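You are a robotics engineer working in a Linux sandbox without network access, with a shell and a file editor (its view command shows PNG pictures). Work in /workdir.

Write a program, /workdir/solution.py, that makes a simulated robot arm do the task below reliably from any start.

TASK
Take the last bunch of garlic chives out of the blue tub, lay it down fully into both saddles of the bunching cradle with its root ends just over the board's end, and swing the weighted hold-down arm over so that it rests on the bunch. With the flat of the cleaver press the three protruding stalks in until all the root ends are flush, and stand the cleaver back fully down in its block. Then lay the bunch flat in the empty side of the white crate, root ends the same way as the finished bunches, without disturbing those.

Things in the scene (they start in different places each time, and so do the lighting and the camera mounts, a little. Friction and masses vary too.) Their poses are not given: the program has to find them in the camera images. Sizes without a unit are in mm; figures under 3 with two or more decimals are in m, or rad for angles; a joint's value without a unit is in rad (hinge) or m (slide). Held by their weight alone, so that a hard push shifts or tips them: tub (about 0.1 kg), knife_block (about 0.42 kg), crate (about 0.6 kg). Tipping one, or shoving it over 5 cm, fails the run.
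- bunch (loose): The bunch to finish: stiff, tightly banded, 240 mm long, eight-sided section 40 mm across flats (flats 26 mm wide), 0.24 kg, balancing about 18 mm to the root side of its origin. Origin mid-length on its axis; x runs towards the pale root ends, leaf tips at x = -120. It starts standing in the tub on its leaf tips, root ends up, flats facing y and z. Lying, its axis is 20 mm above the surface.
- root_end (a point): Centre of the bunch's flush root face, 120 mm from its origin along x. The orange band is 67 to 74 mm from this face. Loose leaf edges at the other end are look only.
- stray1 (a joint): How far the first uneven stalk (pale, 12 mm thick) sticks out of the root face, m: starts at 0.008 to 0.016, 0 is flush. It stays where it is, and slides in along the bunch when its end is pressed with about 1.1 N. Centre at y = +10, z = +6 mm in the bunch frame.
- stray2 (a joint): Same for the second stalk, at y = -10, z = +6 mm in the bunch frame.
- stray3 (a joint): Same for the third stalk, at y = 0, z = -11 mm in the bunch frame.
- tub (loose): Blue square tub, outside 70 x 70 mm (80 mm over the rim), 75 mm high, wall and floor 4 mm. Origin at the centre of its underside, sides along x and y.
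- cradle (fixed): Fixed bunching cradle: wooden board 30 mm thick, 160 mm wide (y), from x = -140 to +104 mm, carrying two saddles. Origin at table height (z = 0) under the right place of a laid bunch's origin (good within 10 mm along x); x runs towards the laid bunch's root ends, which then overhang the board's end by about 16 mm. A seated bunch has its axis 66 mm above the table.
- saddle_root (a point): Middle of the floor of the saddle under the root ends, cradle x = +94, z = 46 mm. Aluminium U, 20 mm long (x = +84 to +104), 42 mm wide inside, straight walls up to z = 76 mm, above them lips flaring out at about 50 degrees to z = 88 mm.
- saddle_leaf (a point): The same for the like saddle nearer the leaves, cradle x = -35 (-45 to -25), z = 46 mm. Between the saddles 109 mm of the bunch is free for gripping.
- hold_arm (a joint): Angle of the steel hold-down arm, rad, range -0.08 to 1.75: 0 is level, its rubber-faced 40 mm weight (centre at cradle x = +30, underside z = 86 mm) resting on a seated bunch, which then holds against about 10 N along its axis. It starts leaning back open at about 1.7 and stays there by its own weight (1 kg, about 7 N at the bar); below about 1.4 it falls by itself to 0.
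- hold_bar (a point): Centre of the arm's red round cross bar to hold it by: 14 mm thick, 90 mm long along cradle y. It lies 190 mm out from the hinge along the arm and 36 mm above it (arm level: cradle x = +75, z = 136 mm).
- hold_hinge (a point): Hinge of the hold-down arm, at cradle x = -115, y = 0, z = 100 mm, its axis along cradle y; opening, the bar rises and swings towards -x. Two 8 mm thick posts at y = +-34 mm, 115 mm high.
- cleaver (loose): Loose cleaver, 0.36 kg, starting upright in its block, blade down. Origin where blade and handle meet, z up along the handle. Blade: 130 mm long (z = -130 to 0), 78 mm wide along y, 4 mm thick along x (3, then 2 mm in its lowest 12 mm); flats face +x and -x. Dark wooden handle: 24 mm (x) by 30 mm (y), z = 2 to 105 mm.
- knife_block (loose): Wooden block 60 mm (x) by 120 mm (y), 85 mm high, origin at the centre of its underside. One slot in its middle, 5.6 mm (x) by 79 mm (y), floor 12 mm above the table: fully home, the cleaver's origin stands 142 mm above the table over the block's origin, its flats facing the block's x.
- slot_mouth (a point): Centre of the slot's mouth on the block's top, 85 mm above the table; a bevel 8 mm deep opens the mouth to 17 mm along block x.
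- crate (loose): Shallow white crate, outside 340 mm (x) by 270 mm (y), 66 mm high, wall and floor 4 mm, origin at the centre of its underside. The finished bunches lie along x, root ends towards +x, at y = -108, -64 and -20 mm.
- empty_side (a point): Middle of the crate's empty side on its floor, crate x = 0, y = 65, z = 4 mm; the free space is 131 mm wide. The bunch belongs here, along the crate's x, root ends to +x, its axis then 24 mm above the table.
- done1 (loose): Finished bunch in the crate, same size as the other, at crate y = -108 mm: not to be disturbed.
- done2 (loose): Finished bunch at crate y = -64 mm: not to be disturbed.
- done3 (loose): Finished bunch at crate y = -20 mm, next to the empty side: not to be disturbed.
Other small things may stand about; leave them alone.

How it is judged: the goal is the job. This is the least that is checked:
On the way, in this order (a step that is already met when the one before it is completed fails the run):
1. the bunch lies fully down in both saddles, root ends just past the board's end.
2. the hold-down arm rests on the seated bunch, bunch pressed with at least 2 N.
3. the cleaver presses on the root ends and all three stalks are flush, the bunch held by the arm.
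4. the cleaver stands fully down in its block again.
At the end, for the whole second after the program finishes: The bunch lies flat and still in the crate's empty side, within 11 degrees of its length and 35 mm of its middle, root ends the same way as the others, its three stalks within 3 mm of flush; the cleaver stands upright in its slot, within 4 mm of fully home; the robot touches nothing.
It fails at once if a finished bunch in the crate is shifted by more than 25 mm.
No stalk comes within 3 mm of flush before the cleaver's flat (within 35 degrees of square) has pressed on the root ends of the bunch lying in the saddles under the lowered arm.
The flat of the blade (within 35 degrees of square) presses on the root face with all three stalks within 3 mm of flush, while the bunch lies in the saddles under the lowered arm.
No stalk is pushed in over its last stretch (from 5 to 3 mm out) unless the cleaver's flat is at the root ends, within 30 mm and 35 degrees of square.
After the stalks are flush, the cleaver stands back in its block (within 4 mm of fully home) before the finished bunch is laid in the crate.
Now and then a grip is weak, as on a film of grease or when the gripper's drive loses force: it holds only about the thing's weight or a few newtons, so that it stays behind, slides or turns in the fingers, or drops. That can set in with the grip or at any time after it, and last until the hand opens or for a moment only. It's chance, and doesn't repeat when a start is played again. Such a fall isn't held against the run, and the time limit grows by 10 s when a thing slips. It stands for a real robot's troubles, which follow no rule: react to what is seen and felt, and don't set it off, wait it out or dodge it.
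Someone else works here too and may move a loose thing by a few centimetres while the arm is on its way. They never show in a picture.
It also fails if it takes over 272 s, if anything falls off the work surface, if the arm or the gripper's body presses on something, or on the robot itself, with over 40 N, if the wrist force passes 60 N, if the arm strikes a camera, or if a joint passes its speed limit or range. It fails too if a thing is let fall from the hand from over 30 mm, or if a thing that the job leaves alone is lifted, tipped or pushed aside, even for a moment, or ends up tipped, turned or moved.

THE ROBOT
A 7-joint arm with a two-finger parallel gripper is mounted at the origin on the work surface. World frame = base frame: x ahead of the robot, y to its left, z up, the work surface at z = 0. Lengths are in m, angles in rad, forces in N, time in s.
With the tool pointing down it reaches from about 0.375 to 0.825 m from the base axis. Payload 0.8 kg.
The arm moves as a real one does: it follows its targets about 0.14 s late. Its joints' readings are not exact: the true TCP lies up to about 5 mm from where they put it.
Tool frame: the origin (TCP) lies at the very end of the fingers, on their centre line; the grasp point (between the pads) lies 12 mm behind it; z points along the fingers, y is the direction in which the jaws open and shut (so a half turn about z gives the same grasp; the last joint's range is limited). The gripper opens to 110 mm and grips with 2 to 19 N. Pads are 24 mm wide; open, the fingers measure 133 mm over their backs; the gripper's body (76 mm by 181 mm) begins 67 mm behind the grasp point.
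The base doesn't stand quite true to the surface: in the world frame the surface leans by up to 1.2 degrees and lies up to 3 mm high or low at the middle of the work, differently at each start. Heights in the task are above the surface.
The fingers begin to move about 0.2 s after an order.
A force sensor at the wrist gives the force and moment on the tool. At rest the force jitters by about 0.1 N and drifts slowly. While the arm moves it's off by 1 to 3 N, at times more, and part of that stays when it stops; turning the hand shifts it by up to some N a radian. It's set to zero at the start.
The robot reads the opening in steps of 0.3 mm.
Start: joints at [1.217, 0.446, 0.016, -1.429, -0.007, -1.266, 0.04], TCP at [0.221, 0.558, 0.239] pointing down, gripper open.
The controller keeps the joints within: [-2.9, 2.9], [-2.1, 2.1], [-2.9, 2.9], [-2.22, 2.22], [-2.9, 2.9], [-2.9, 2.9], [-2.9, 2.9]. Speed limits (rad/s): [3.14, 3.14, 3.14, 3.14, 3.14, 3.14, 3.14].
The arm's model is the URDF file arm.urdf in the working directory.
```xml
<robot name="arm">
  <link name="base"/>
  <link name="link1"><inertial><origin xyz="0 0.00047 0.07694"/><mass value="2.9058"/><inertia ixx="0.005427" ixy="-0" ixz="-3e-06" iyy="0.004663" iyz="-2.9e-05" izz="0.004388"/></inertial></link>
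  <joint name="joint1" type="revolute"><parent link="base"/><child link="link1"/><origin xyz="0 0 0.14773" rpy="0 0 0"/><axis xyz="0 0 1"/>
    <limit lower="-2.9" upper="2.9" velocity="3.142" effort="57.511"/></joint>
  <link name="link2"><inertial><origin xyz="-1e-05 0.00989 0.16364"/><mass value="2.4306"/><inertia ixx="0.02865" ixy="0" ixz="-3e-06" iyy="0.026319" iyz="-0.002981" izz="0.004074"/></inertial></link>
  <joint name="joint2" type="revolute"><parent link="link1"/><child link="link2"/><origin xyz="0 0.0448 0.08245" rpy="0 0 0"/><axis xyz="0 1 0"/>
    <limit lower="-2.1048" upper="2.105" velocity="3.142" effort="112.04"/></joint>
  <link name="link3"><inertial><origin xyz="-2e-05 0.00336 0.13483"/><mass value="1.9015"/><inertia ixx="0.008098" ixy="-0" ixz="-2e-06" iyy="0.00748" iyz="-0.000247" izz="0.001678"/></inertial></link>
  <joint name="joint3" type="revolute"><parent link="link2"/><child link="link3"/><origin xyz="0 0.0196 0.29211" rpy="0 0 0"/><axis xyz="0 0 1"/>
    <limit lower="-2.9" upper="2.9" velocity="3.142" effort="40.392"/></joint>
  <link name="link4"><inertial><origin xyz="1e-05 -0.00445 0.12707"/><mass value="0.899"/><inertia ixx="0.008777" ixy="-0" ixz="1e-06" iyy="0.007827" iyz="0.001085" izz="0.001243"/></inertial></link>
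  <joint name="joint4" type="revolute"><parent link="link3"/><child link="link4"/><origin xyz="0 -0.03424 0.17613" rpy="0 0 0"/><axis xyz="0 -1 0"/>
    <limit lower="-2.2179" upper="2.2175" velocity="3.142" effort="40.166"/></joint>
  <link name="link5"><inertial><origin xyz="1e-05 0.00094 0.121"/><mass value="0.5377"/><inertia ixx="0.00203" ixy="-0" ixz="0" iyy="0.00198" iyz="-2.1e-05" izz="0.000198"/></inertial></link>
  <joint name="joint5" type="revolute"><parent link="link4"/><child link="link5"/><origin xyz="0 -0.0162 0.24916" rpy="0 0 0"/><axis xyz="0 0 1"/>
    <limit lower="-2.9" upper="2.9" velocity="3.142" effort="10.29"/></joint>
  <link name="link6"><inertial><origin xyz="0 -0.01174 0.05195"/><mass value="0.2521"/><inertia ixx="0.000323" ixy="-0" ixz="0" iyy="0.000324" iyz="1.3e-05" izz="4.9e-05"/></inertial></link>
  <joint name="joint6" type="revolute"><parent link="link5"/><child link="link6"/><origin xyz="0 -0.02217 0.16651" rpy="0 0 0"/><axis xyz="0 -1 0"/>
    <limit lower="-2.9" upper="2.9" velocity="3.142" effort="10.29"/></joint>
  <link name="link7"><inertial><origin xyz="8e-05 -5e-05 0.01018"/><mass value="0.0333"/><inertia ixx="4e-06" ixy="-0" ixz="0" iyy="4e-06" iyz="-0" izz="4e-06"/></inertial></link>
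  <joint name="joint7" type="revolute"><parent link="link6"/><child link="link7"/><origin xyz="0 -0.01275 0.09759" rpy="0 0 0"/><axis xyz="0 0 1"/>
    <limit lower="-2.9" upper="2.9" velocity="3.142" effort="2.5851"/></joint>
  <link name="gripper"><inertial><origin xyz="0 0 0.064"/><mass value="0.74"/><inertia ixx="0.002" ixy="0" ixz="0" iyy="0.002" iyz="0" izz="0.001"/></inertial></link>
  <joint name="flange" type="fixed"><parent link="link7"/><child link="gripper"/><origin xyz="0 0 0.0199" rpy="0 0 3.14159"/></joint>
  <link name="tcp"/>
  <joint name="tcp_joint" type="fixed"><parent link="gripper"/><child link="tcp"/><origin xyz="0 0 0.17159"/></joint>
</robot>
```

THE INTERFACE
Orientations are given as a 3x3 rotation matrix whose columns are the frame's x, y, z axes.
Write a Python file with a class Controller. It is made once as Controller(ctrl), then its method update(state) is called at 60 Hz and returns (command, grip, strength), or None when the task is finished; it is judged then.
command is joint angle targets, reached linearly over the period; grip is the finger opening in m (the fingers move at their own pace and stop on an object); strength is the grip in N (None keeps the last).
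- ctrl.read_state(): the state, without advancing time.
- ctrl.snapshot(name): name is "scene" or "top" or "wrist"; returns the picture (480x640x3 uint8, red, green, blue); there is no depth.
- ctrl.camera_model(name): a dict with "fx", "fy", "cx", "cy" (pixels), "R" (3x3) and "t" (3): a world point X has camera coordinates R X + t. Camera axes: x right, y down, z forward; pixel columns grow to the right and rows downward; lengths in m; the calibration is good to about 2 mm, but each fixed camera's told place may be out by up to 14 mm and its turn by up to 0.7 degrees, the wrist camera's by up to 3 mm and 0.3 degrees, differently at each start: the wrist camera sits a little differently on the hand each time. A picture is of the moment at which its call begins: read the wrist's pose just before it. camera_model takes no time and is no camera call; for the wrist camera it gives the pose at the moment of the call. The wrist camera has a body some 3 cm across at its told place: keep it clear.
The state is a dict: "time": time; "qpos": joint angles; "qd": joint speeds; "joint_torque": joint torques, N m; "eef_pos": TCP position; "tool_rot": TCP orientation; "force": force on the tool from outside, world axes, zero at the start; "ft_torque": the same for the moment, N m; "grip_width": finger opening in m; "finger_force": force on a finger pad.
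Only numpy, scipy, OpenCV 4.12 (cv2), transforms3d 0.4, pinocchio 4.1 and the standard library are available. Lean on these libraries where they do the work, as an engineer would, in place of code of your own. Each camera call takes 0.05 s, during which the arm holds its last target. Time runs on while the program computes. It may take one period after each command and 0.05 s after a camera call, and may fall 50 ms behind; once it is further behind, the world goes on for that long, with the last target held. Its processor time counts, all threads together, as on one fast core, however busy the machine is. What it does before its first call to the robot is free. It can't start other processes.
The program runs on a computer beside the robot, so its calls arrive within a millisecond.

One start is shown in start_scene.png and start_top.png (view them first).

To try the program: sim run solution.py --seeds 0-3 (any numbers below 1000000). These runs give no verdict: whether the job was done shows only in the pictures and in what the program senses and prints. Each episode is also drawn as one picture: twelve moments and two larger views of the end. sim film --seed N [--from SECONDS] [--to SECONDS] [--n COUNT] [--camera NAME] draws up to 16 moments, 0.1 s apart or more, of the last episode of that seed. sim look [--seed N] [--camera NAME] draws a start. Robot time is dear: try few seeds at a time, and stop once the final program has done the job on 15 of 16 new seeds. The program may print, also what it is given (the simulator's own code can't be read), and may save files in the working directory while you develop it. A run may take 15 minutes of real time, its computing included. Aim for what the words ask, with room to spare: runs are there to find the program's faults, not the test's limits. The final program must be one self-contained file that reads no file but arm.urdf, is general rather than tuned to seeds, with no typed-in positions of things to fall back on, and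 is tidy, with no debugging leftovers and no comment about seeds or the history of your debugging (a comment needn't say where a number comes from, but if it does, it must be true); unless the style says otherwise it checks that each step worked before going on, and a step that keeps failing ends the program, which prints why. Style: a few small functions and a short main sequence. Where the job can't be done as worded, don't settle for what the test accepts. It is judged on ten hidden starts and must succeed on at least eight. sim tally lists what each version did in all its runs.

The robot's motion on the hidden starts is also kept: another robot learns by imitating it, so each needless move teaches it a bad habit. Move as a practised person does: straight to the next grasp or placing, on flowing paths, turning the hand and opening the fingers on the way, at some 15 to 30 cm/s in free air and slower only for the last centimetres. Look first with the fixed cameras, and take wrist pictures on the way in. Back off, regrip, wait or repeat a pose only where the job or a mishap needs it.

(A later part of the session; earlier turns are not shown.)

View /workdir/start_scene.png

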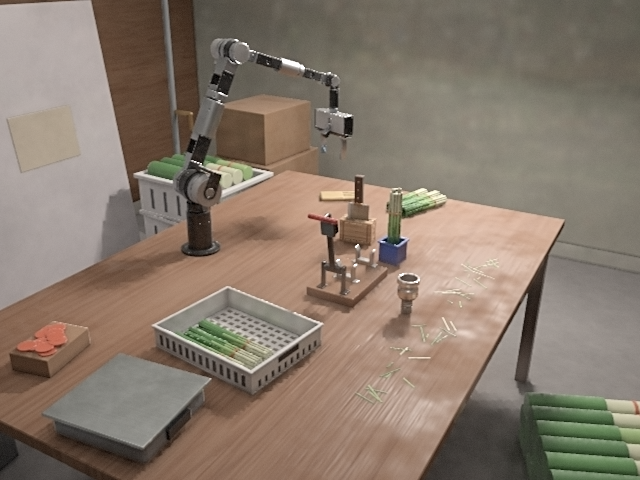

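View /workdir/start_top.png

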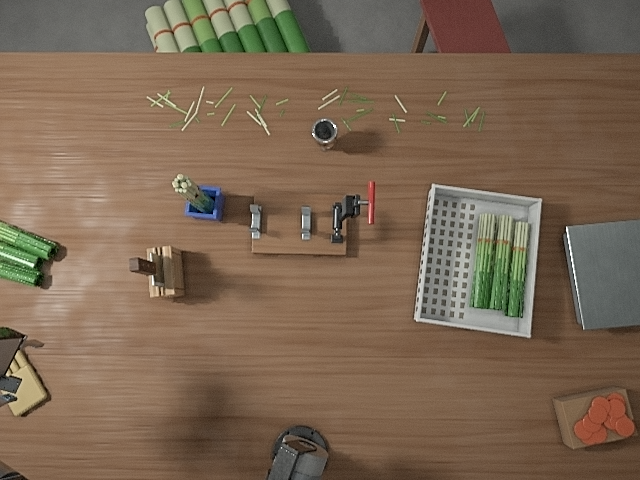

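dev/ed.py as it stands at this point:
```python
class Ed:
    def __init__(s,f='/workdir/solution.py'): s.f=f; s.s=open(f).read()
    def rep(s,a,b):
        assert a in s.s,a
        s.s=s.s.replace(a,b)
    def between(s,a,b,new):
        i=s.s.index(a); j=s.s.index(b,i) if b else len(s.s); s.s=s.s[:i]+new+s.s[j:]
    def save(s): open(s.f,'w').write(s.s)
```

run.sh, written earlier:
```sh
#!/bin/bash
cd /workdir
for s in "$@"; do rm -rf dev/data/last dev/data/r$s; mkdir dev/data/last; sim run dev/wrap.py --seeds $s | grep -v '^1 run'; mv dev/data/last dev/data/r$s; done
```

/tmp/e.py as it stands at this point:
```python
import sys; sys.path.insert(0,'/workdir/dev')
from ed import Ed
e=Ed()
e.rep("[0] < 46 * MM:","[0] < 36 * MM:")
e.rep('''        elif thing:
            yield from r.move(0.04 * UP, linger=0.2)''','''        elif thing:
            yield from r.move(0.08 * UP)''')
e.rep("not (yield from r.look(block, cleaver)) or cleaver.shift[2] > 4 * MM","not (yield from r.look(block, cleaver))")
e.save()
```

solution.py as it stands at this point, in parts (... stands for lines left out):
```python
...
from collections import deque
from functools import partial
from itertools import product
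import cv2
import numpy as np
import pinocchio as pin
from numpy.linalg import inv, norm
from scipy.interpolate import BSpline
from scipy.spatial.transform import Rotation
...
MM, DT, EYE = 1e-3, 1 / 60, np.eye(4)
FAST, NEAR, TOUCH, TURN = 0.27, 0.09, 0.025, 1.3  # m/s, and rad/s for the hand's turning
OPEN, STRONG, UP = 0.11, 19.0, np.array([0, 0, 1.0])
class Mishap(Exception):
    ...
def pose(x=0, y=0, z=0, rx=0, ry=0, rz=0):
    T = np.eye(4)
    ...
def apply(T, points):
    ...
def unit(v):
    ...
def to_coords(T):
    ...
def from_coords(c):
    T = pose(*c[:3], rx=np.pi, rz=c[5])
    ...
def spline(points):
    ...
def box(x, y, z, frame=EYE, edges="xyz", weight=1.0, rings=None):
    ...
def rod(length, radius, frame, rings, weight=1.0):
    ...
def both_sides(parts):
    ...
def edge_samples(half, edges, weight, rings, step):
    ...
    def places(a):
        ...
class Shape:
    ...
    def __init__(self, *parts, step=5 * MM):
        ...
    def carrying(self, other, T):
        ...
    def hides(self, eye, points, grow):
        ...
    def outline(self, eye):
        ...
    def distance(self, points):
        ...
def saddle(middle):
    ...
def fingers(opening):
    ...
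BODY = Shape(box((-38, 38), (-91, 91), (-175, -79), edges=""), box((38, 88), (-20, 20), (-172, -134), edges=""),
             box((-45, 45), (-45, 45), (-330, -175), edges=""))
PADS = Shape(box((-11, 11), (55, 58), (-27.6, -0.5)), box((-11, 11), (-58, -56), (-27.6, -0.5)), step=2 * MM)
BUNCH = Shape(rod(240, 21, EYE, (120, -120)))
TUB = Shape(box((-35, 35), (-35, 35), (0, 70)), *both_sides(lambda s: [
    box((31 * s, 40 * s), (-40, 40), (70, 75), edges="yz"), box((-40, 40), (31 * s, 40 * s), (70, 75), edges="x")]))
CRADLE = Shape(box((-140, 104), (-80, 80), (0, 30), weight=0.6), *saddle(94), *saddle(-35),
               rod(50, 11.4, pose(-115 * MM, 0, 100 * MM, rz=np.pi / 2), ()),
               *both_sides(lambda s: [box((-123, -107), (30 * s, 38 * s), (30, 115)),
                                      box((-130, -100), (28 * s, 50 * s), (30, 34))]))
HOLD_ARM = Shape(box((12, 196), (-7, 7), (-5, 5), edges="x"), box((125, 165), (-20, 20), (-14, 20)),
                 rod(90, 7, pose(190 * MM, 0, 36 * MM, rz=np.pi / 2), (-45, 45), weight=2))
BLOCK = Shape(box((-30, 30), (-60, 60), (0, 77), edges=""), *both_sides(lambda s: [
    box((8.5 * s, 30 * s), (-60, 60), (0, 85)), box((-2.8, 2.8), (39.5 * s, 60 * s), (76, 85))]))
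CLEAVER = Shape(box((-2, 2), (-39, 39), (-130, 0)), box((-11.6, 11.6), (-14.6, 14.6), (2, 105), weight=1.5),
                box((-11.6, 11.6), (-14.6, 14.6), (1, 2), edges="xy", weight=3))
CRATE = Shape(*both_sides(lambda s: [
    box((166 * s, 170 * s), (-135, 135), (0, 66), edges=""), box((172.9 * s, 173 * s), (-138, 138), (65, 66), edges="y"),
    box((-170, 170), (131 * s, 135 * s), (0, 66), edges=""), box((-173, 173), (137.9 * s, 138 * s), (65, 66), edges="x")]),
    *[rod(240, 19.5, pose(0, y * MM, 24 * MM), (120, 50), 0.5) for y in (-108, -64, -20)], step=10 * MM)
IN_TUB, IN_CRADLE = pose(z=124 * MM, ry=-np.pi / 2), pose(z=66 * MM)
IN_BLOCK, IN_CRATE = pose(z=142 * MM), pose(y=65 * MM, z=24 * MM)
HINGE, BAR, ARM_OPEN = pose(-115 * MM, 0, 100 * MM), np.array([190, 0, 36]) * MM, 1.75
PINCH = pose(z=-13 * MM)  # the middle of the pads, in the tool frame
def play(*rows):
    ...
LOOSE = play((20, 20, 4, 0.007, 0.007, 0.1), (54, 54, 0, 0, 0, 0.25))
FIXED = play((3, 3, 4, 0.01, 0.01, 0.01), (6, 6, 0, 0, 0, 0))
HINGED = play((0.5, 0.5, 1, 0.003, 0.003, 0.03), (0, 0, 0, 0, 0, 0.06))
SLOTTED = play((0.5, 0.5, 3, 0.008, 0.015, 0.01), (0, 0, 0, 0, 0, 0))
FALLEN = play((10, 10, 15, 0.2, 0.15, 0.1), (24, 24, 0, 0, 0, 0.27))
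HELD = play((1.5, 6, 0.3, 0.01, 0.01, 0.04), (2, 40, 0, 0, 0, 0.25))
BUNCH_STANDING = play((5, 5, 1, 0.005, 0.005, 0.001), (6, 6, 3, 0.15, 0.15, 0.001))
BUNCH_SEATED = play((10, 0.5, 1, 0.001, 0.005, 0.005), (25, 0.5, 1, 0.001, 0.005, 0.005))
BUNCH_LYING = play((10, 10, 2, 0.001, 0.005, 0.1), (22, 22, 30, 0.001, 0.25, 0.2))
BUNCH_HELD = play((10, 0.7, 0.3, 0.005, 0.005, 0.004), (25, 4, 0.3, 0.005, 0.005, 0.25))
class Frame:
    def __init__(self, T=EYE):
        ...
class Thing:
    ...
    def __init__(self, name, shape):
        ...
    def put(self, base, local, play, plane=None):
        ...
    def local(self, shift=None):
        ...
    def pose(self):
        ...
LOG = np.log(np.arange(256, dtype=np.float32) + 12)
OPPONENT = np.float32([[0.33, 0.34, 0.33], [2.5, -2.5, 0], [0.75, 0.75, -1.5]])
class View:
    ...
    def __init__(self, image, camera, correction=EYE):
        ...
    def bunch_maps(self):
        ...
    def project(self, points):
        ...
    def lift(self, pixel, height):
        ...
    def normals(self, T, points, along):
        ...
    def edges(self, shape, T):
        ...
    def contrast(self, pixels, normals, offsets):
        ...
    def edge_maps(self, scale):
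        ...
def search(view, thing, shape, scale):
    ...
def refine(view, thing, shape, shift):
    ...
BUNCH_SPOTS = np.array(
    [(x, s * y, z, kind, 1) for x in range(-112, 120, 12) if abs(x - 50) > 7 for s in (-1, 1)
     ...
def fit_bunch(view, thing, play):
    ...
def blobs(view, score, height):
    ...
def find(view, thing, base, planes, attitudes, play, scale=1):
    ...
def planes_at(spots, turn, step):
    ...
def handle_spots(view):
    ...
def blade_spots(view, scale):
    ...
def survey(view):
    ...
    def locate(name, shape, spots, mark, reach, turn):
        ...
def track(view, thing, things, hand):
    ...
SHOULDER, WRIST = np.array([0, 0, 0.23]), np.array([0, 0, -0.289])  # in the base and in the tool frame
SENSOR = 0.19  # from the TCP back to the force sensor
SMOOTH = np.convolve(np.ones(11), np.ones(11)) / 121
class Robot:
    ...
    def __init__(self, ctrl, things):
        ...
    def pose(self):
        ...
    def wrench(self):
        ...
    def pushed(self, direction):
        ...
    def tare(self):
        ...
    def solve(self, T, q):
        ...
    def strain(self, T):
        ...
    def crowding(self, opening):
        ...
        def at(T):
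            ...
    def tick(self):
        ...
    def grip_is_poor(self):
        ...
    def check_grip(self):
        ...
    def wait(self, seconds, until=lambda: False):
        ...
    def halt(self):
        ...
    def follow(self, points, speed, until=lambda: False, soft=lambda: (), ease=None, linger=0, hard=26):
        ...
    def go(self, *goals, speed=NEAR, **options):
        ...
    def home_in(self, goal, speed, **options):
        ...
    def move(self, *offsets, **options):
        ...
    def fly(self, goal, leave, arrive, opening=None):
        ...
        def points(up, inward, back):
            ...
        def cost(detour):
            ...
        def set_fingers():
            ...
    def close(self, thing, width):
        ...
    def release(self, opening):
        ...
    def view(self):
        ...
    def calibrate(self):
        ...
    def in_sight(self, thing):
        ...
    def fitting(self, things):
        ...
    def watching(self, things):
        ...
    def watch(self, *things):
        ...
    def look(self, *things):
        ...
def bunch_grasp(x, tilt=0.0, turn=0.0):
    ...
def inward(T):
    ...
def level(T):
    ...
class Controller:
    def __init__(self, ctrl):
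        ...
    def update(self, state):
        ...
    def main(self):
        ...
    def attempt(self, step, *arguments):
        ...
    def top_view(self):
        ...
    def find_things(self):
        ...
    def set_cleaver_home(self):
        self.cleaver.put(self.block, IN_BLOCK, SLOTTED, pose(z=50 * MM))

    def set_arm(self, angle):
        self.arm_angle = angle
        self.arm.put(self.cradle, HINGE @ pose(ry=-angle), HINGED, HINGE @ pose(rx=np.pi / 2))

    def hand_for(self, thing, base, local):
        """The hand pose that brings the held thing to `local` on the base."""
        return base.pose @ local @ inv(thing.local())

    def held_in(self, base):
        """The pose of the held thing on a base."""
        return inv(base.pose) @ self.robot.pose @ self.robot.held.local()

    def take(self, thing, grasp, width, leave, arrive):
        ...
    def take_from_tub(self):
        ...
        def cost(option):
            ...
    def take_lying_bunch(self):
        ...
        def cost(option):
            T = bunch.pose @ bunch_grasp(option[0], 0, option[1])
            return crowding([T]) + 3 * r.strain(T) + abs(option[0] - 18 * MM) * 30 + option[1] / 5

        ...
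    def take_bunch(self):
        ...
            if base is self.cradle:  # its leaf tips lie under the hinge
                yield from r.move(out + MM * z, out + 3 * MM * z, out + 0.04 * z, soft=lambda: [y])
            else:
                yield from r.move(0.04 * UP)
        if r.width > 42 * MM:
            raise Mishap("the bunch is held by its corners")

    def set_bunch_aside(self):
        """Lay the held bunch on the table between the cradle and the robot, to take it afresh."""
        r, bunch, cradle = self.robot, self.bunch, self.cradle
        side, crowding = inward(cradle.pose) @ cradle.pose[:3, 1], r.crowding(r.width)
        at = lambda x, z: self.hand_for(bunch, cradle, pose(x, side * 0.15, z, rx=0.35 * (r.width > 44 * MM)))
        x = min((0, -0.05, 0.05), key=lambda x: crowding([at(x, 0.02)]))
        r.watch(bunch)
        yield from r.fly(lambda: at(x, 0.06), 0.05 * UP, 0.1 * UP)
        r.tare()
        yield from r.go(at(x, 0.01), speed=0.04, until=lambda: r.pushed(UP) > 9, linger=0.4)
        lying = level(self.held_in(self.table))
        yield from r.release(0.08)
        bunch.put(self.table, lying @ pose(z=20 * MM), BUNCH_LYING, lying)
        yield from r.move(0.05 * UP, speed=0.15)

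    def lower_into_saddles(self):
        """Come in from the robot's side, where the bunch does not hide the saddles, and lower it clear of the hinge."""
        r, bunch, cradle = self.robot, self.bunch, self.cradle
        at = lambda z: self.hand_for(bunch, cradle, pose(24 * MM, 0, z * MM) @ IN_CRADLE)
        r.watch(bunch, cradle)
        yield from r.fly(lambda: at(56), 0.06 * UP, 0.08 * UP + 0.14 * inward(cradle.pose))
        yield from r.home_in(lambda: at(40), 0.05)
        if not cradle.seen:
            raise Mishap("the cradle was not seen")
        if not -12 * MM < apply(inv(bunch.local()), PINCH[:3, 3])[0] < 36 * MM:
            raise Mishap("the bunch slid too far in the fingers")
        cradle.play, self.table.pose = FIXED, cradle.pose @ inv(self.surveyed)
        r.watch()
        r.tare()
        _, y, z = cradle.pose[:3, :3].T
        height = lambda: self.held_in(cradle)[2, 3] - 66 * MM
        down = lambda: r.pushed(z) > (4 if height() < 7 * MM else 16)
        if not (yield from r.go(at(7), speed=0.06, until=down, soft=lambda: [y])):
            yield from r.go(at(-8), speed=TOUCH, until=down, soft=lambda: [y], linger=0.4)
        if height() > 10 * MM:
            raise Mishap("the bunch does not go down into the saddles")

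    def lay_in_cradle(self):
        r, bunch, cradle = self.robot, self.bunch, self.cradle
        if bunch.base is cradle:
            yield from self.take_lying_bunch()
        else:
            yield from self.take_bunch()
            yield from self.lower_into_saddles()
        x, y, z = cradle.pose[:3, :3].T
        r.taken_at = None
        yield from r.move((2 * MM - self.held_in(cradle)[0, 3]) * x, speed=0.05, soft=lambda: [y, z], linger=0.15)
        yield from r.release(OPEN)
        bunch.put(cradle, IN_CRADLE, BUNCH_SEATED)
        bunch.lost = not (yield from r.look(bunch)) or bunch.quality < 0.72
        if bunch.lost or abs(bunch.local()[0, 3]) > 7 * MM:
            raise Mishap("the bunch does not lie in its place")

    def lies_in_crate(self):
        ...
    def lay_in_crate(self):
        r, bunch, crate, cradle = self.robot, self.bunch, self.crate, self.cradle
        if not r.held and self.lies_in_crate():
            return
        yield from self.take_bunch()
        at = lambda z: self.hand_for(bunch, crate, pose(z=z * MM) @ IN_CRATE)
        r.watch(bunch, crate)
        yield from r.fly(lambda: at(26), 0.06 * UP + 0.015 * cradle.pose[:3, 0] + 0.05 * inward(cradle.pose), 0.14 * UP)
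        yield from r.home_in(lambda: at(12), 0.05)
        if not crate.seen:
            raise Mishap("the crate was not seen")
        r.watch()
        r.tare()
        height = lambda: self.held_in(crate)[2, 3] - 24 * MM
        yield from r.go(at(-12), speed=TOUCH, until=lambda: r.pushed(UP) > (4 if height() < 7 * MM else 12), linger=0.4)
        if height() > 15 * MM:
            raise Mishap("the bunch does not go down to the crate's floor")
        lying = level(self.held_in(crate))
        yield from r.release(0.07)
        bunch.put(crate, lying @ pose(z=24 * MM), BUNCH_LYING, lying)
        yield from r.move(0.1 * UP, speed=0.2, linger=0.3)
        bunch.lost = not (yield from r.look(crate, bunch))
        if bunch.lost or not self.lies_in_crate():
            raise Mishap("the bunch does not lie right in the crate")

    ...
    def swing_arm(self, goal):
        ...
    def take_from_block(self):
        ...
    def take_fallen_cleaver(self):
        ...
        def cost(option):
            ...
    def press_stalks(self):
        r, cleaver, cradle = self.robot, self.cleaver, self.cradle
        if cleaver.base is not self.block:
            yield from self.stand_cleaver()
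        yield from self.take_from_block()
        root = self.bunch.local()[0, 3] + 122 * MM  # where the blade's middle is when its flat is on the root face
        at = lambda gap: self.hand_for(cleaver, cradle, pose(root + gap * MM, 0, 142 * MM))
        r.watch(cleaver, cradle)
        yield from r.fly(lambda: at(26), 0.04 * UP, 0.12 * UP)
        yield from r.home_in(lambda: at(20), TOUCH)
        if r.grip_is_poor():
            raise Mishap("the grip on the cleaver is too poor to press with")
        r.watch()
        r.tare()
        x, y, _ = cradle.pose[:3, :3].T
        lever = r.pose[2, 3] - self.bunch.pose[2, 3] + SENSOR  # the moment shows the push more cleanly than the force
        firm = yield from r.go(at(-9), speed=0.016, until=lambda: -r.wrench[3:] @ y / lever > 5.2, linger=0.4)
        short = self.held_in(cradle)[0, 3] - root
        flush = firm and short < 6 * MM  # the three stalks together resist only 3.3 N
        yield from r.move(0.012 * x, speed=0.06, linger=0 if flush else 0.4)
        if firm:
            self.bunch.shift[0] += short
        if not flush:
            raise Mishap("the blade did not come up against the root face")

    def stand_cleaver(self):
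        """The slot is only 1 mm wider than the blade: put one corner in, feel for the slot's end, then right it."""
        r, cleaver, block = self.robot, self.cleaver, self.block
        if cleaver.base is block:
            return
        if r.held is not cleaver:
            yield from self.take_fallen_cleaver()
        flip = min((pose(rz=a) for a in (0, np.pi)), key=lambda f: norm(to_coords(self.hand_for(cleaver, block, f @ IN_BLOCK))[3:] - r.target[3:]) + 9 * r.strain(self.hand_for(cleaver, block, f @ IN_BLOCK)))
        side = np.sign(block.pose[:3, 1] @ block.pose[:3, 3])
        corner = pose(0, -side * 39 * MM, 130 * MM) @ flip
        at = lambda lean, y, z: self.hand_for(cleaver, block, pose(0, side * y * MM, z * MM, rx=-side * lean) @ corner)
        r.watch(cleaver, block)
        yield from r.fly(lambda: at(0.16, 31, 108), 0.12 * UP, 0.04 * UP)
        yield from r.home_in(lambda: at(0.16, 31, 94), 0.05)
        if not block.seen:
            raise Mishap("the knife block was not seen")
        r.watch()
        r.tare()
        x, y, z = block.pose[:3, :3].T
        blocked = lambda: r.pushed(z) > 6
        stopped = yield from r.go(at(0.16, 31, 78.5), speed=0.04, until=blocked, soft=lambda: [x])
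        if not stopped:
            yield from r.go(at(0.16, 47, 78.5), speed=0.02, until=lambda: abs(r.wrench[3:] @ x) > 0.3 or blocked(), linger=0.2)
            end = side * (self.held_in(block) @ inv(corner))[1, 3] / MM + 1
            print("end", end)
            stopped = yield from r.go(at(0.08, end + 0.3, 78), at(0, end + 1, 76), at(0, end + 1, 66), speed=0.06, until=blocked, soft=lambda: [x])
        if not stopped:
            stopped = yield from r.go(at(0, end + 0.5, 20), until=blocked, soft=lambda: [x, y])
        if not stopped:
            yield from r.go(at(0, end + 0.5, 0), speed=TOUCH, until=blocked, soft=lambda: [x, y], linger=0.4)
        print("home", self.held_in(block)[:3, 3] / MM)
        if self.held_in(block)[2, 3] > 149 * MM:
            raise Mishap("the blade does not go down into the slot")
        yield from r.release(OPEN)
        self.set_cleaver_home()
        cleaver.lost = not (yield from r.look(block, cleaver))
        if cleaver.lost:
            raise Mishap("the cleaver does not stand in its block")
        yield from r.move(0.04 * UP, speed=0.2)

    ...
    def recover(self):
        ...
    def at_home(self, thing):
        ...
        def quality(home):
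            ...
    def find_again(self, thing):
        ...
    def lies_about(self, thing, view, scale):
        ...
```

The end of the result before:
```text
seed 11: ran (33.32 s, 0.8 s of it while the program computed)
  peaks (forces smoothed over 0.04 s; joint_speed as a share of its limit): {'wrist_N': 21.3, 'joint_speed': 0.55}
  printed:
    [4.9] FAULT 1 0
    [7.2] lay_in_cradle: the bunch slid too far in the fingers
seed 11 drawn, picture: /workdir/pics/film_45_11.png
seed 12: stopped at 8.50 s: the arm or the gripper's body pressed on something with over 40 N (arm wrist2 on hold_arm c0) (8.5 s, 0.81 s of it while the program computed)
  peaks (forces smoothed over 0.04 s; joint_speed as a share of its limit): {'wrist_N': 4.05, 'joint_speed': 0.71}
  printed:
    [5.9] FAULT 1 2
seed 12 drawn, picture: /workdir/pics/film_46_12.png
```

```bash
cd /workdir && python3 dev/an.py 12 fits 4 9 | grep bunch; python3 dev/an.py 11 fits 4 22 | grep bunch; python3 dev/an.py 12 pics 5 9; python3 dev/an.py 11 plot 3 24; sim film --seed 12 --from 5.5 --to 8.5 --n 12
```

View /workdir/m2.png

View /workdir/m.png

```text
4.2 p5 bunch    q=0.82 [ 627.1  257.8  122.6  -93.4  -89.4 -159.7] [-0.1  2.6 -0.7  0.1  0.1  0. ]
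4.3 p6 bunch    q=0.84 [ 627.1  256.9  122.6  -73.2  -89.5 -180. ] [-0.7  1.7 -0.6  0.   0.   0. ]
5.4 p7 bunch    q=0.82 [ 624.6  257.3  152.3 -147.5  -89.8 -105.7] [-3.8  0.  -0.1 -0.  -0.1  0. ]
5.8 p8 bunch    q=0.82 [623.3 254.9 202.6   5.8 -88.5 100.9] [-3.8 -0.  -0.1 -0.  -0.   0.1]
6.2 p9 bunch    q=0.85 [583.9 222.2 266.   14.2 -67.3  90.8] [-4.4 -0.1 -0.   0.  -0.   0.1]
6.6 p10 bunch    q=0.88 [524.9 180.3 291.8  11.1 -39.   88.3] [ 0.6 -0.3 -0.1  0.   0.   0.1]
7.0 p11 bunch    q=0.89 [479.9 119.7 274.8   4.4  13.7  87.3] [ -7.7  -4.1  -0.1   0.    0.1 -26.8]
7.4 p12 bunch    q=0.83 [518.1  86.7 199.5   1.2  48.1  85.8] [ -9.7 -11.2   0.    0.    0.1 -66.2]
7.7 p13 bunch    q=0.82 [559.   65.4 143.3   0.4  20.1  85.9] [ -9.9 -11.3   0.1  -0.1  -0.  -66.2]
8.1 p14 bunch    q=0.79 [573.5  55.1 121.   -0.2   0.5  85.3] [-10.7 -11.6  -0.1   0.    0.2 -66.2]
4.7 p10 bunch    q=0.69 [443.  352.5 146.5 101.9 -89.7   6.1] [-3.5 -0.1 -0.1  0.   0.1  0. ]
5.0 p11 bunch    q=0.70 [445.  347.6 194.3  25.6 -88.1  82.3] [-4.6  0.  -0.1 -0.   0.1  0. ]
5.4 p12 bunch    q=0.71 [443.5 282.  229.5  18.5 -66.9  87.2] [-30.   -0.    0.1  -0.    0.1   0. ]
5.8 p13 bunch    q=0.80 [441.7 201.  256.3  13.2 -38.6  86.2] [-31.7  -0.3   0.1  -0.    0.2   0.1]
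6.2 p14 bunch    q=0.84 [452.1 126.3 257.3   4.8 -13.6  84. ] [-31.9  -0.3   0.   -0.    0.2   0. ]
6.6 p15 bunch    q=0.84 [501.2  71.6 197.9   0.6  -2.6  82. ] [-31.7  -0.2   0.   -0.    0.1   0.1]
7.0 p16 bunch    q=0.85 [553.4  38.4 136.3  -0.2  -0.1  82. ] [-31.6  -0.2   0.   -0.    0.1   0.1]
8.3 p17 bunch    q=0.80 [568.5  27.9 183.1  -0.2  -0.1  82.7] [-31.3  -0.3   0.   -0.    0.    0.2]
8.7 p18 bunch    q=0.75 [566.1  27.9 217.2  -0.1  -0.1  82.7] [-31.5  -0.3   0.   -0.    0.1   0.2]
9.0 p19 bunch    q=0.84 [531.2  30.2 288.4  -0.8  -0.3  82.6] [-31.6  -0.2   0.   -0.    0.1   0.2]
9.4 p20 bunch    q=0.81 [454.7  22.  263.7  -0.7  -0.4  83.1] [-31.6  -0.2   0.   -0.    0.1   0.1]
9.8 p21 bunch    q=0.82 [426.6  -0.2 168.6  -0.9  -0.6  83.1] [-31.5  -0.3   0.   -0.    0.1   0.2]
10.2 p22 bunch    q=0.84 [419.3 -16.9  82.7  -0.7  -0.5  83.4] [-31.6  -0.3   0.1   0.    0.2   0.2]
10.6 p23 bunch    q=0.84 [413.9 -27.2  50.3  -0.3  -0.2  82.8] [-31.7  -0.4   0.1  -0.    0.1   0.2]
10.9 p24 bunch    q=0.84 [412.3 -28.1  33.6  -0.2  -0.1  82.8] [-31.8  -0.5   0.   -0.    0.2   0.3]
11.3 p25 bunch    q=0.84 [412.2 -27.8  18.   -0.1  -0.1  82.8] [-31.8  -0.5   0.1  -0.    0.1   0.3]
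11.7 p26 bunch    q=0.85 [412.8 -32.6  12.9  -0.    0.   83.2] [-4.3 -0.8  0.8 -0.   0.   0.3]
12.2 p27 bunch    q=0.85 [413.  -33.8  12.7   0.    0.   83.2] [-5.4 -1.2  0.6  0.   0.   0.2]
12.6 p28 bunch    q=0.88 [411.9 -33.2  11.5   0.   -0.   82.8] [-5.  -0.  -0.6  0.  -0.  -0.2]
12.9 p29 bunch    q=0.87 [411.2 -32.3  11.7   0.    0.1  82.7] [-4.2  0.9 -0.3  0.   0.1 -0.2]
13.3 p30 bunch    q=0.87 [411.  -31.3  11.8  -0.    0.   82.6] [-3.2  1.1 -0.3 -0.   0.  -0.3]
13.7 p31 bunch    q=0.87 [411.  -30.7  12.1   0.    0.1  82.6] [-2.6  1.3  0.   0.   0.1 -0.4]
14.1 p32 bunch    q=0.87 [410.9 -30.8  13.3  -0.    0.2  82.6] [-2.8  1.4  1.2 -0.   0.2 -0.3]
14.5 p33 bunch    q=0.88 [410.7 -29.7  11.7  -0.    0.1  82.4] [-1.7  1.7 -0.4 -0.   0.1 -0.5]
14.9 p34 bunch    q=0.89 [411.3 -28.8  11.1   0.    0.   82.9] [-0.7  1.1 -0.9  0.   0.   0. ]
15.2 p35 bunch    q=0.89 [412.  -28.5  10.8   0.    0.1  83.3] [-0.3  0.5 -1.3  0.   0.1  0.4]
15.6 p36 bunch    q=0.89 [412.3 -28.   10.6   0.    0.   83.5] [ 0.2  0.3 -1.5  0.   0.   0.5]
16.0 p37 bunch    q=0.88 [412.4 -27.6  10.4   0.    0.1  83.5] [ 0.6  0.3 -1.7  0.   0.1  0.6]
16.4 p38 bunch    q=0.88 [412.5 -27.4  10.3  -0.    0.   83.5] [ 0.9  0.2 -1.7 -0.   0.   0.6]
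16.5 p39 bunch    q=0.88 [412.5 -27.6  10.7   0.    0.   83.6] [ 0.6  0.1 -1.4  0.   0.   0.6]
18.0 p40 bunch    q=0.87 [411.8 -24.5  90.4   0.2   0.   83.6] [ 0.7  0.1 -0.1 -0.   0.1  0. ]
18.4 p41 bunch    q=0.87 [414.6 -14.8 187.3   0.1   0.   83.1] [ 0.7  0.1 -0.1  0.   0.1  0. ]
18.8 p42 bunch    q=0.87 [424.5  16.1 265.1  -0.5  -0.1  82.5] [ 0.6  0.1 -0.1  0.   0.1  0.1]
19.1 p43 bunch    q=0.87 [478.8  36.4 200.7  -0.2   0.3  82.6] [ 0.5  0.2 -0.1  0.   0.1  0.1]
19.5 p44 bunch    q=0.86 [545.8  30.9 136.6  -0.1   0.4  82.5] [ 0.5  0.2 -0.   0.   0.1  0.2]
21.9 p45 bunch    q=0.86 [565.9   6.5  58.2   0.    0.4  82.6] [ 2.4  0.1 -0.6 -0.   0.   0. ]
picture: /workdir/pics/part_2_12.png
```

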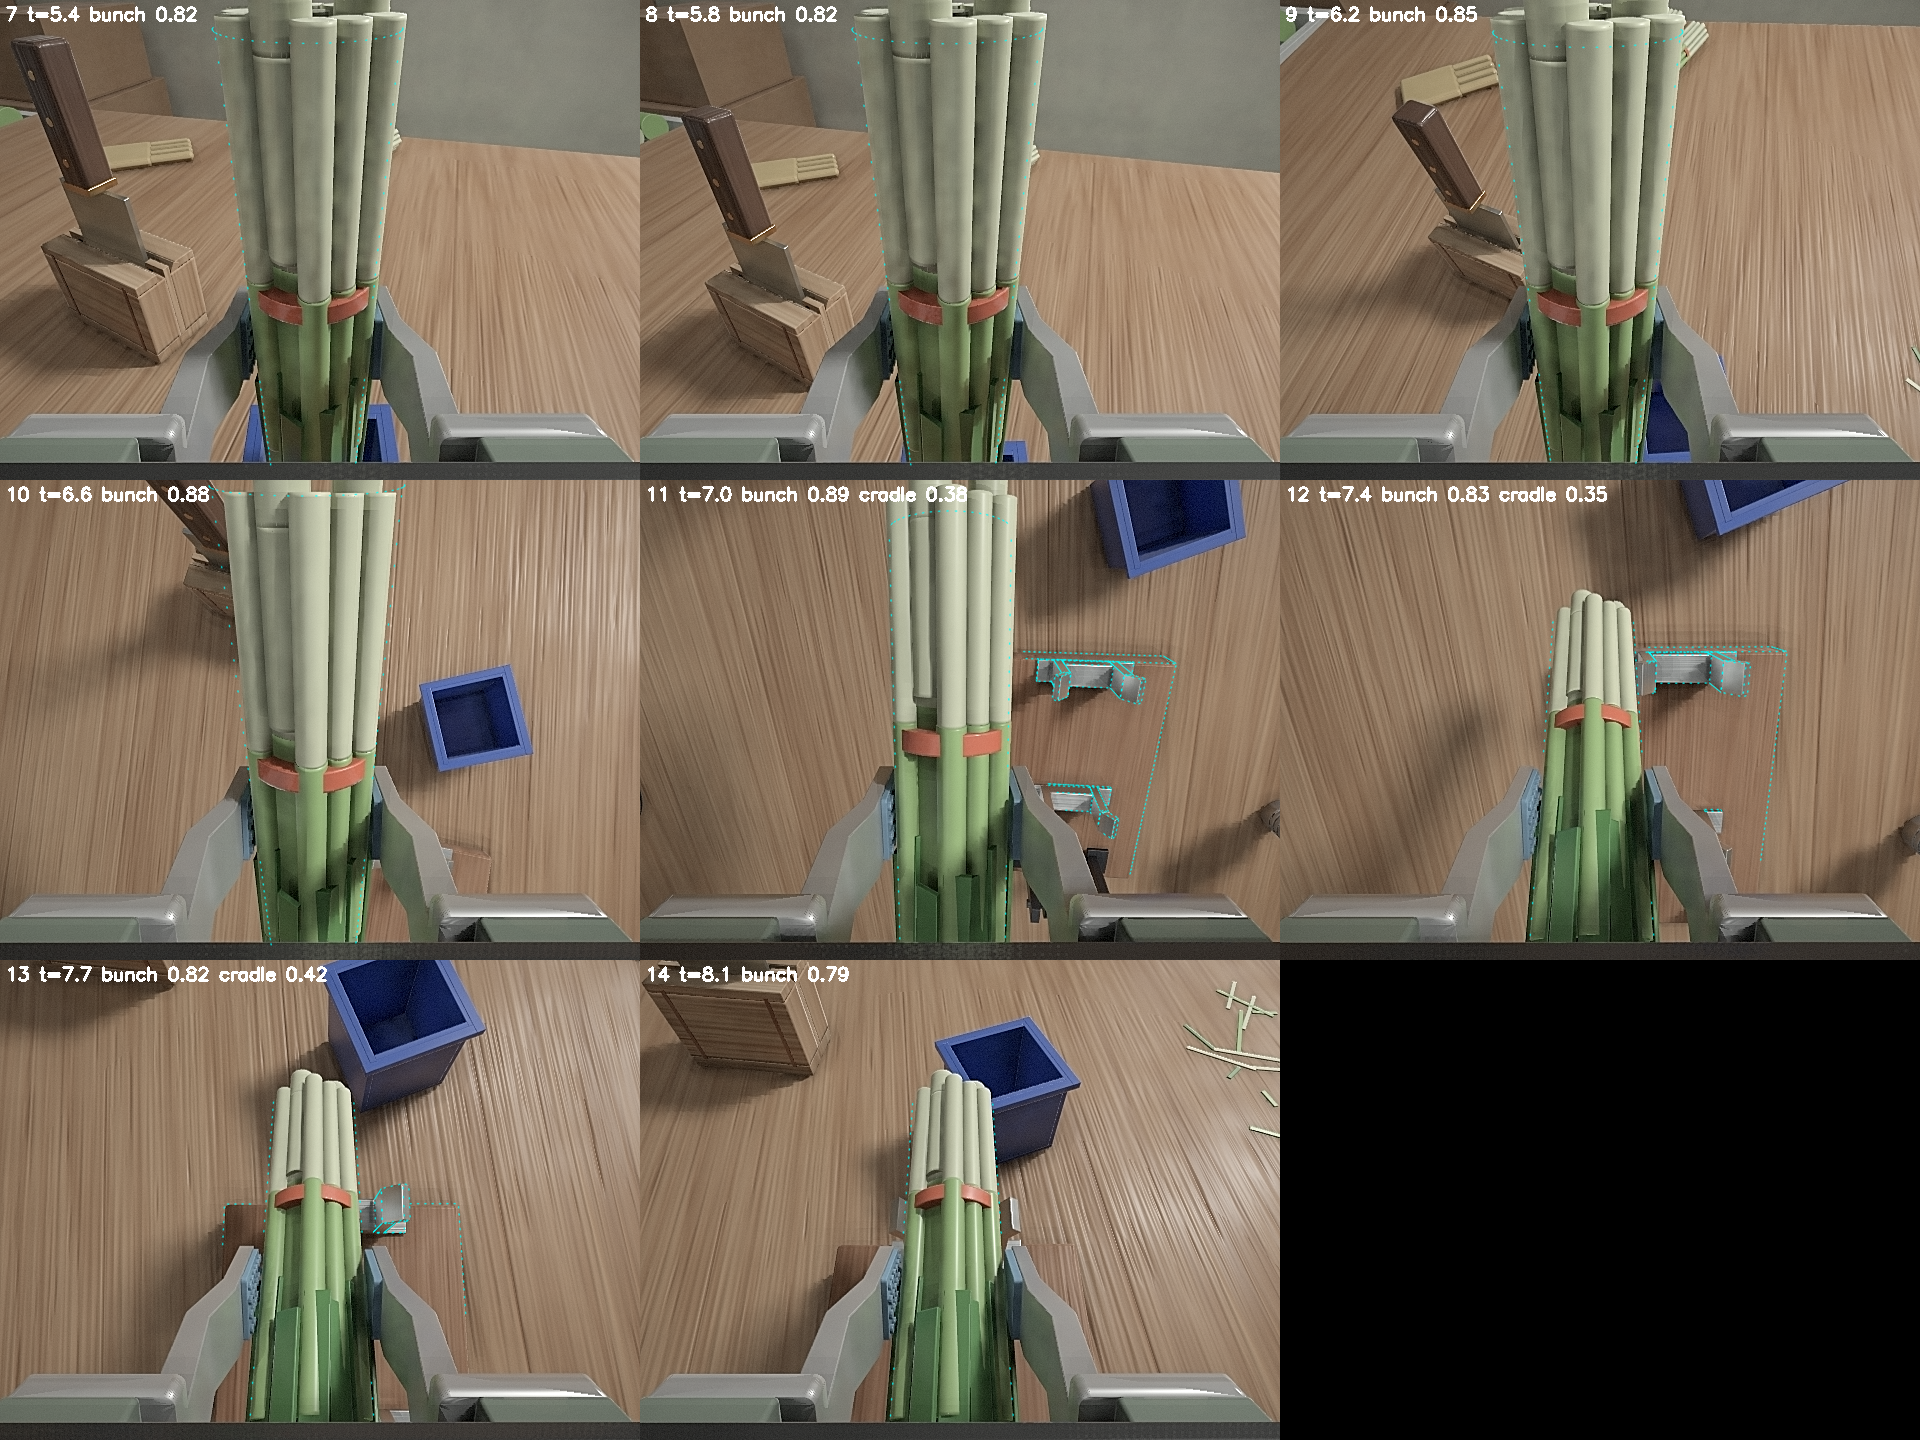

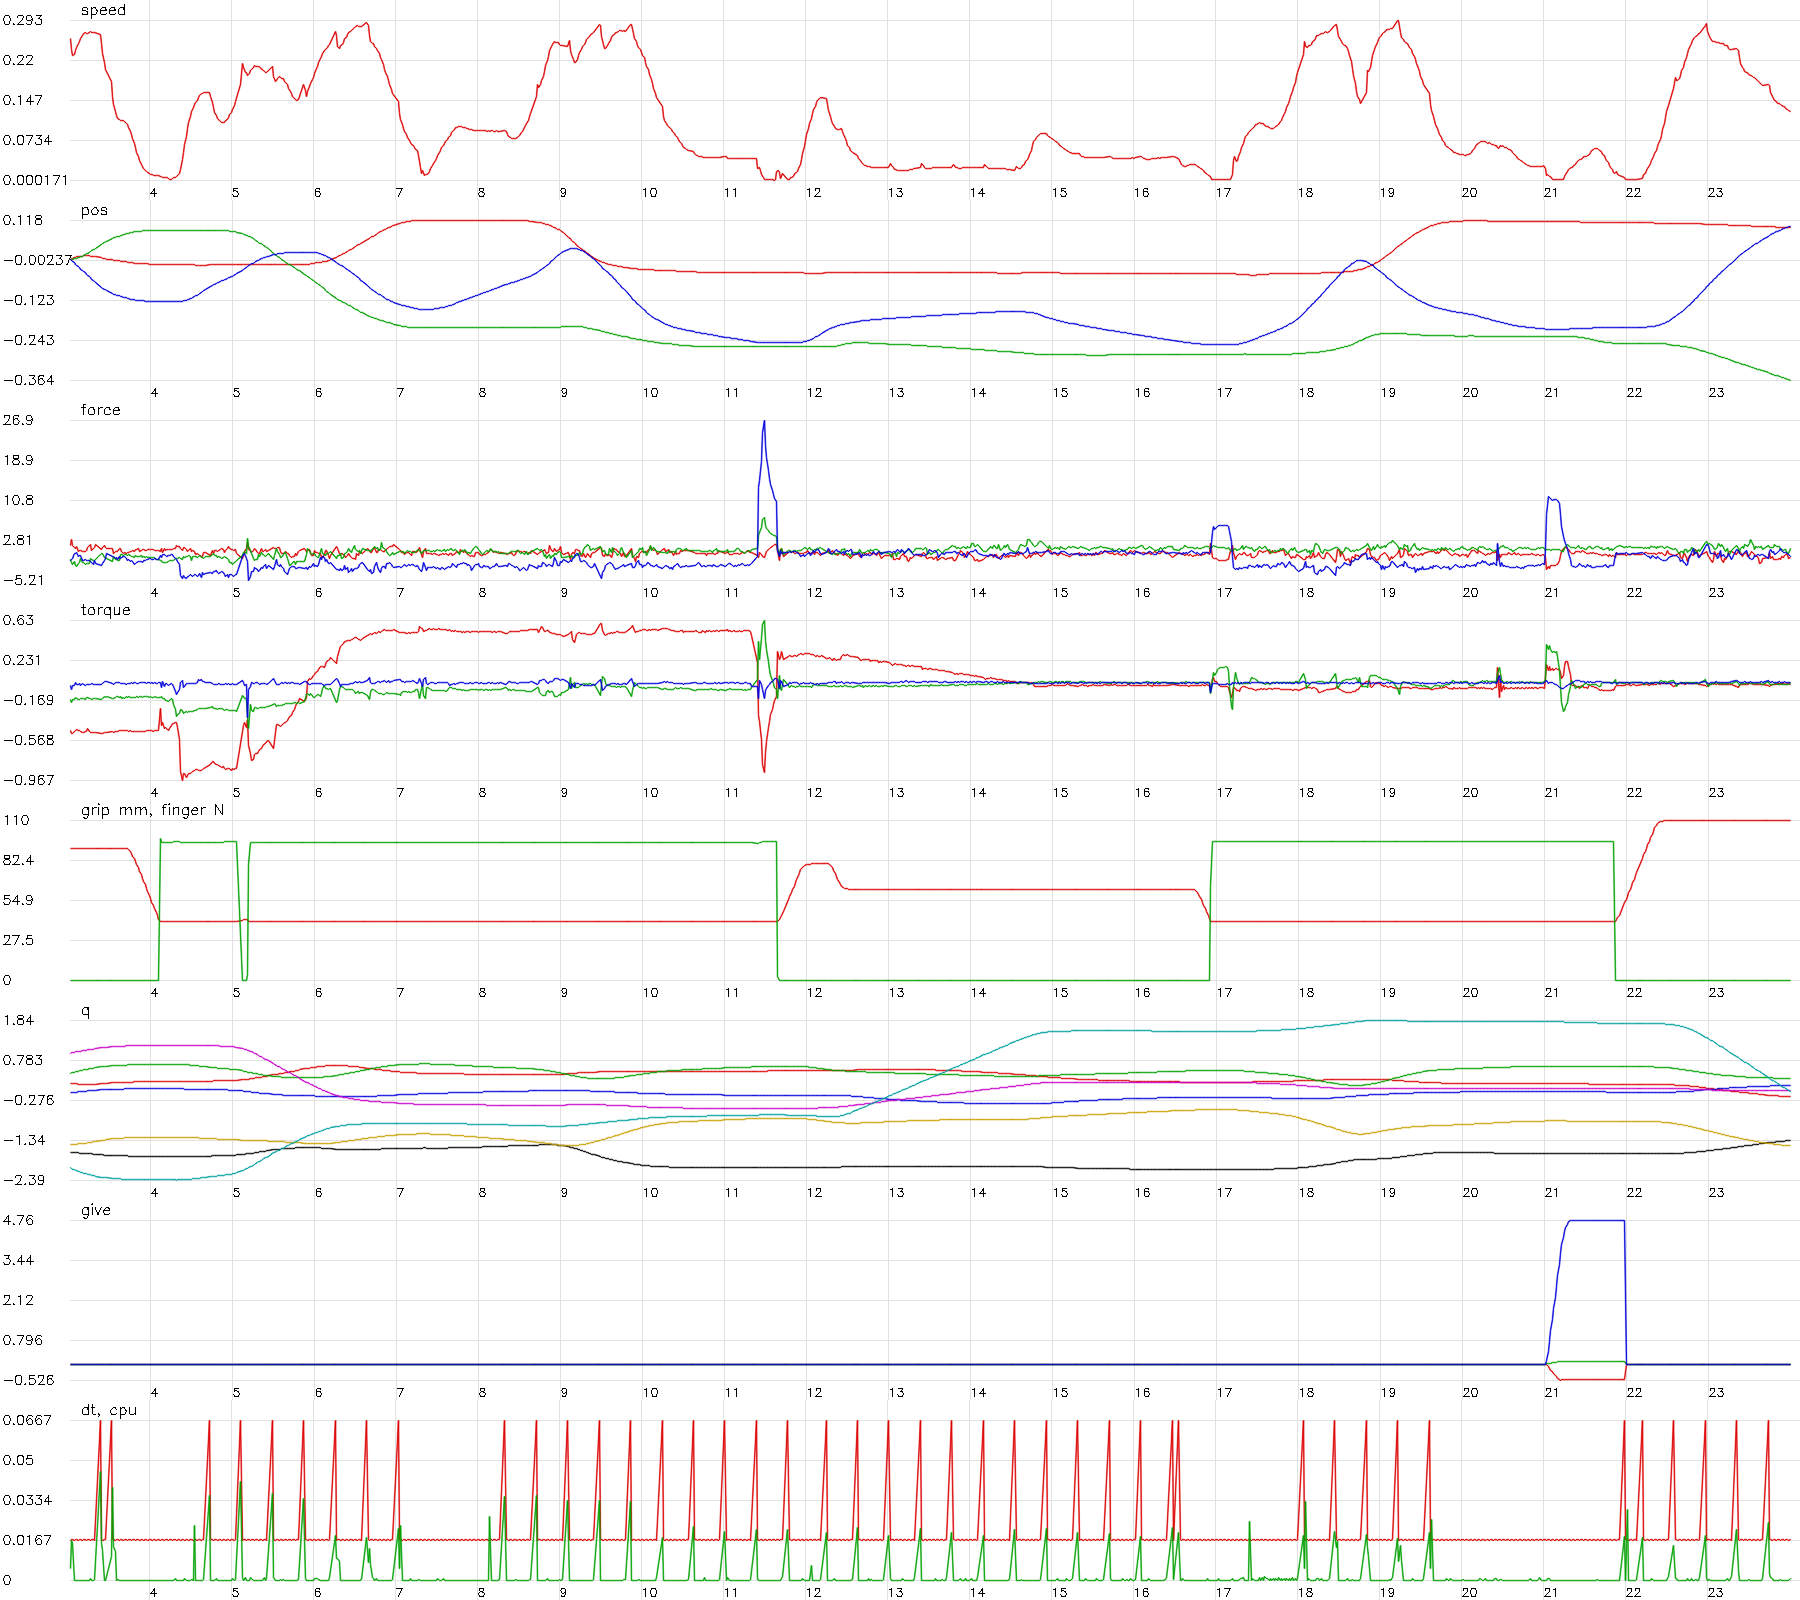

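```bash
cd /workdir && cat > /tmp/e.py <<'EOF'
import sys; sys.path.insert(0,'/workdir/dev')
from ed import Ed
e=Ed()
e.rep("* 30 + option[1] / 5","* 30 + option[1] / 2.5")
e.between("    def set_bunch_aside","    def lay_in_cradle",'''    def bring_bunch(self, base, place, height, leave, arrive, tilts=(-0.35, 0.1)):
        """Carry the bunch to `height` over a place, looking at both on the way.

        If it has turned in the fingers, the hand tilts to make up for part; the rest turns back on touching down.
        """
        r, bunch = self.robot, self.bunch
        made_up = lambda: np.r_[bunch.shift[:5], np.clip(bunch.shift[5], *tilts)]
        at = lambda z: base.pose @ pose(z=z) @ place @ inv(bunch.local(made_up()))
        droop = lambda: 0.13 * abs(np.sin(bunch.shift[5] - made_up()[5]))
        r.watch(bunch, base)
        yield from r.fly(lambda: at(height + 0.015 + droop()), leave, arrive)
        yield from r.home_in(lambda: at(height + droop()), 0.05)
        r.watch()
        if not base.seen:
            raise Mishap(f"the {base.name} was not seen")
        bunch.shift = made_up()

    def touch_down(self, base, place):
        """Lower the bunch until it is felt to lie at its place; brushing past things higher up is allowed."""
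        r, (_, y, z) = self.robot, base.pose[:3, :3].T
        at = lambda height: self.hand_for(base, pose(z=height) @ place)
        height = lambda: (self.held_in(base) - place)[2, 3]
        down = lambda: r.pushed(z) > (4 if height() < 8 * MM else 14)
        r.tare()
        if not (yield from r.go(at(9 * MM), speed=0.06, until=down, soft=lambda: [y])):
            yield from r.go(at(-12 * MM), speed=TOUCH, until=down, soft=lambda: [y], linger=0.4)
        if height() > 11 * MM:
            raise Mishap("the bunch does not go all the way down")

    def let_lie(self, base, floor):
        """Let go of the bunch on a flat floor, and rise."""
        lying = level(self.held_in(base))
        yield from self.robot.release(0.07)
        self.bunch.put(base, lying @ pose(z=floor + 20 * MM), BUNCH_LYING, lying)
        yield from self.robot.move(0.1 * UP, speed=0.2)

    def set_bunch_aside(self):
        """Lay the held bunch on the table between the cradle and the robot, to take it afresh."""
        r, cradle = self.robot, self.cradle
        side, crowding = inward(cradle.pose) @ cradle.pose[:3, 1], r.crowding(r.width)
        roll = 0.35 if r.width > 44 * MM else 0  # off its corners, onto a flat
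        place = min((pose(x, side * 0.14, 20 * MM, rx=roll) for x in (0, -0.05, 0.05)),
                    key=lambda place: crowding([self.hand_for(cradle, place)]))
        yield from self.bring_bunch(cradle, place, 0.02, 0.03 * UP, 0.08 * UP, tilts=(-1.1, 0.3))
        yield from self.touch_down(cradle, place)
        yield from self.let_lie(self.table, self.held_in(self.table)[2, 3] - 20 * MM)

    def lower_into_saddles(self):
        """Come in from the robot's side, where the bunch does not hide the saddles, and lower it clear of the hinge."""
        cradle, place = self.cradle, pose(24 * MM) @ IN_CRADLE
        yield from self.bring_bunch(cradle, place, 0.04, 0.06 * UP, 0.08 * UP + 0.14 * inward(cradle.pose))
        cradle.play, self.table.pose = FIXED, cradle.pose @ inv(self.surveyed)
        if not -12 * MM < apply(inv(self.bunch.local()), PINCH[:3, 3])[0] < 36 * MM:
            raise Mishap("the bunch slid too far in the fingers")
        yield from self.touch_down(cradle, place)

''')
e.between("        at = lambda z: self.hand_for(bunch, crate","        bunch.lost = not (yield from r.look(crate, bunch))",'''        leave = 0.06 * UP + 0.015 * cradle.pose[:3, 0] + 0.05 * inward(cradle.pose)
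        yield from self.bring_bunch(crate, IN_CRATE, 0.012, leave, 0.14 * UP)
        yield from self.touch_down(crate, IN_CRATE)
        yield from self.let_lie(crate, 4 * MM)
        yield from r.wait(0.3)
''')
e.rep('''    def hand_for(self, thing, base, local):
        """The hand pose that brings the held thing to `local` on the base."""
        return base.pose @ local @ inv(thing.local())''','''    def hand_for(self, base, local):
        """The hand pose that brings the held thing to `local` on the base."""
        return base.pose @ local @ inv(self.robot.held.local())''')
e.rep("self.hand_for(cleaver, ","self.hand_for(")
e.save()
EOF
python3 /tmp/e.py; python3 dev/dry.py 0 1 && dev/run.sh 12
```

```text
0 zmax=0.39 T=39.3 qd=1.77 lim=0.32 min|q6|=0.82  | tub8 cra14 hol20 | cra19 hol10 | cle23 hol10 | kni0 bun26 | cra20 bun5 | cle25 hol10 | hol10 | cra0 hol16
1 zmax=0.39 T=41.1 qd=1.65 lim=0.34 min|q6|=0.84 hol26 | tub8 cra13 hol19 | cra24 hol10 | cle22 hol9 | kni0 bun26 | cra18 bun4 | cle22 hol10 | hol10 | cra0 hol16
seed 12: ran (49.28 s, 0.97 s of it while the program computed)
  peaks (forces smoothed over 0.04 s; joint_speed as a share of its limit): {'wrist_N': 13.11, 'joint_speed': 0.57}
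  printed:
    [5.9] FAULT 1 2
    [11.4] lay_in_cradle: the bunch does not lie in its place
    [17.1] FAULT 3 2
    [17.6] swing_arm: the hold-down arm slipped out of the fingers
    [18.9] home 0.5795623953068209 [-0.   -0.    0.   -0.    0.   -0.01]
    [18.9] home 0 [0. 0. 0. 0. 0. 0.]
    [18.9] home 0.5795623953068209 [-0.   -0.    0.   -0.    0.   -0.01]
    [30.7] end 42.212655933549044
    [32.6] home [  0.43  -4.04 138.55]
    [48.0] Done.
seed 12 drawn, picture: /workdir/pics/film_47_12.png
```

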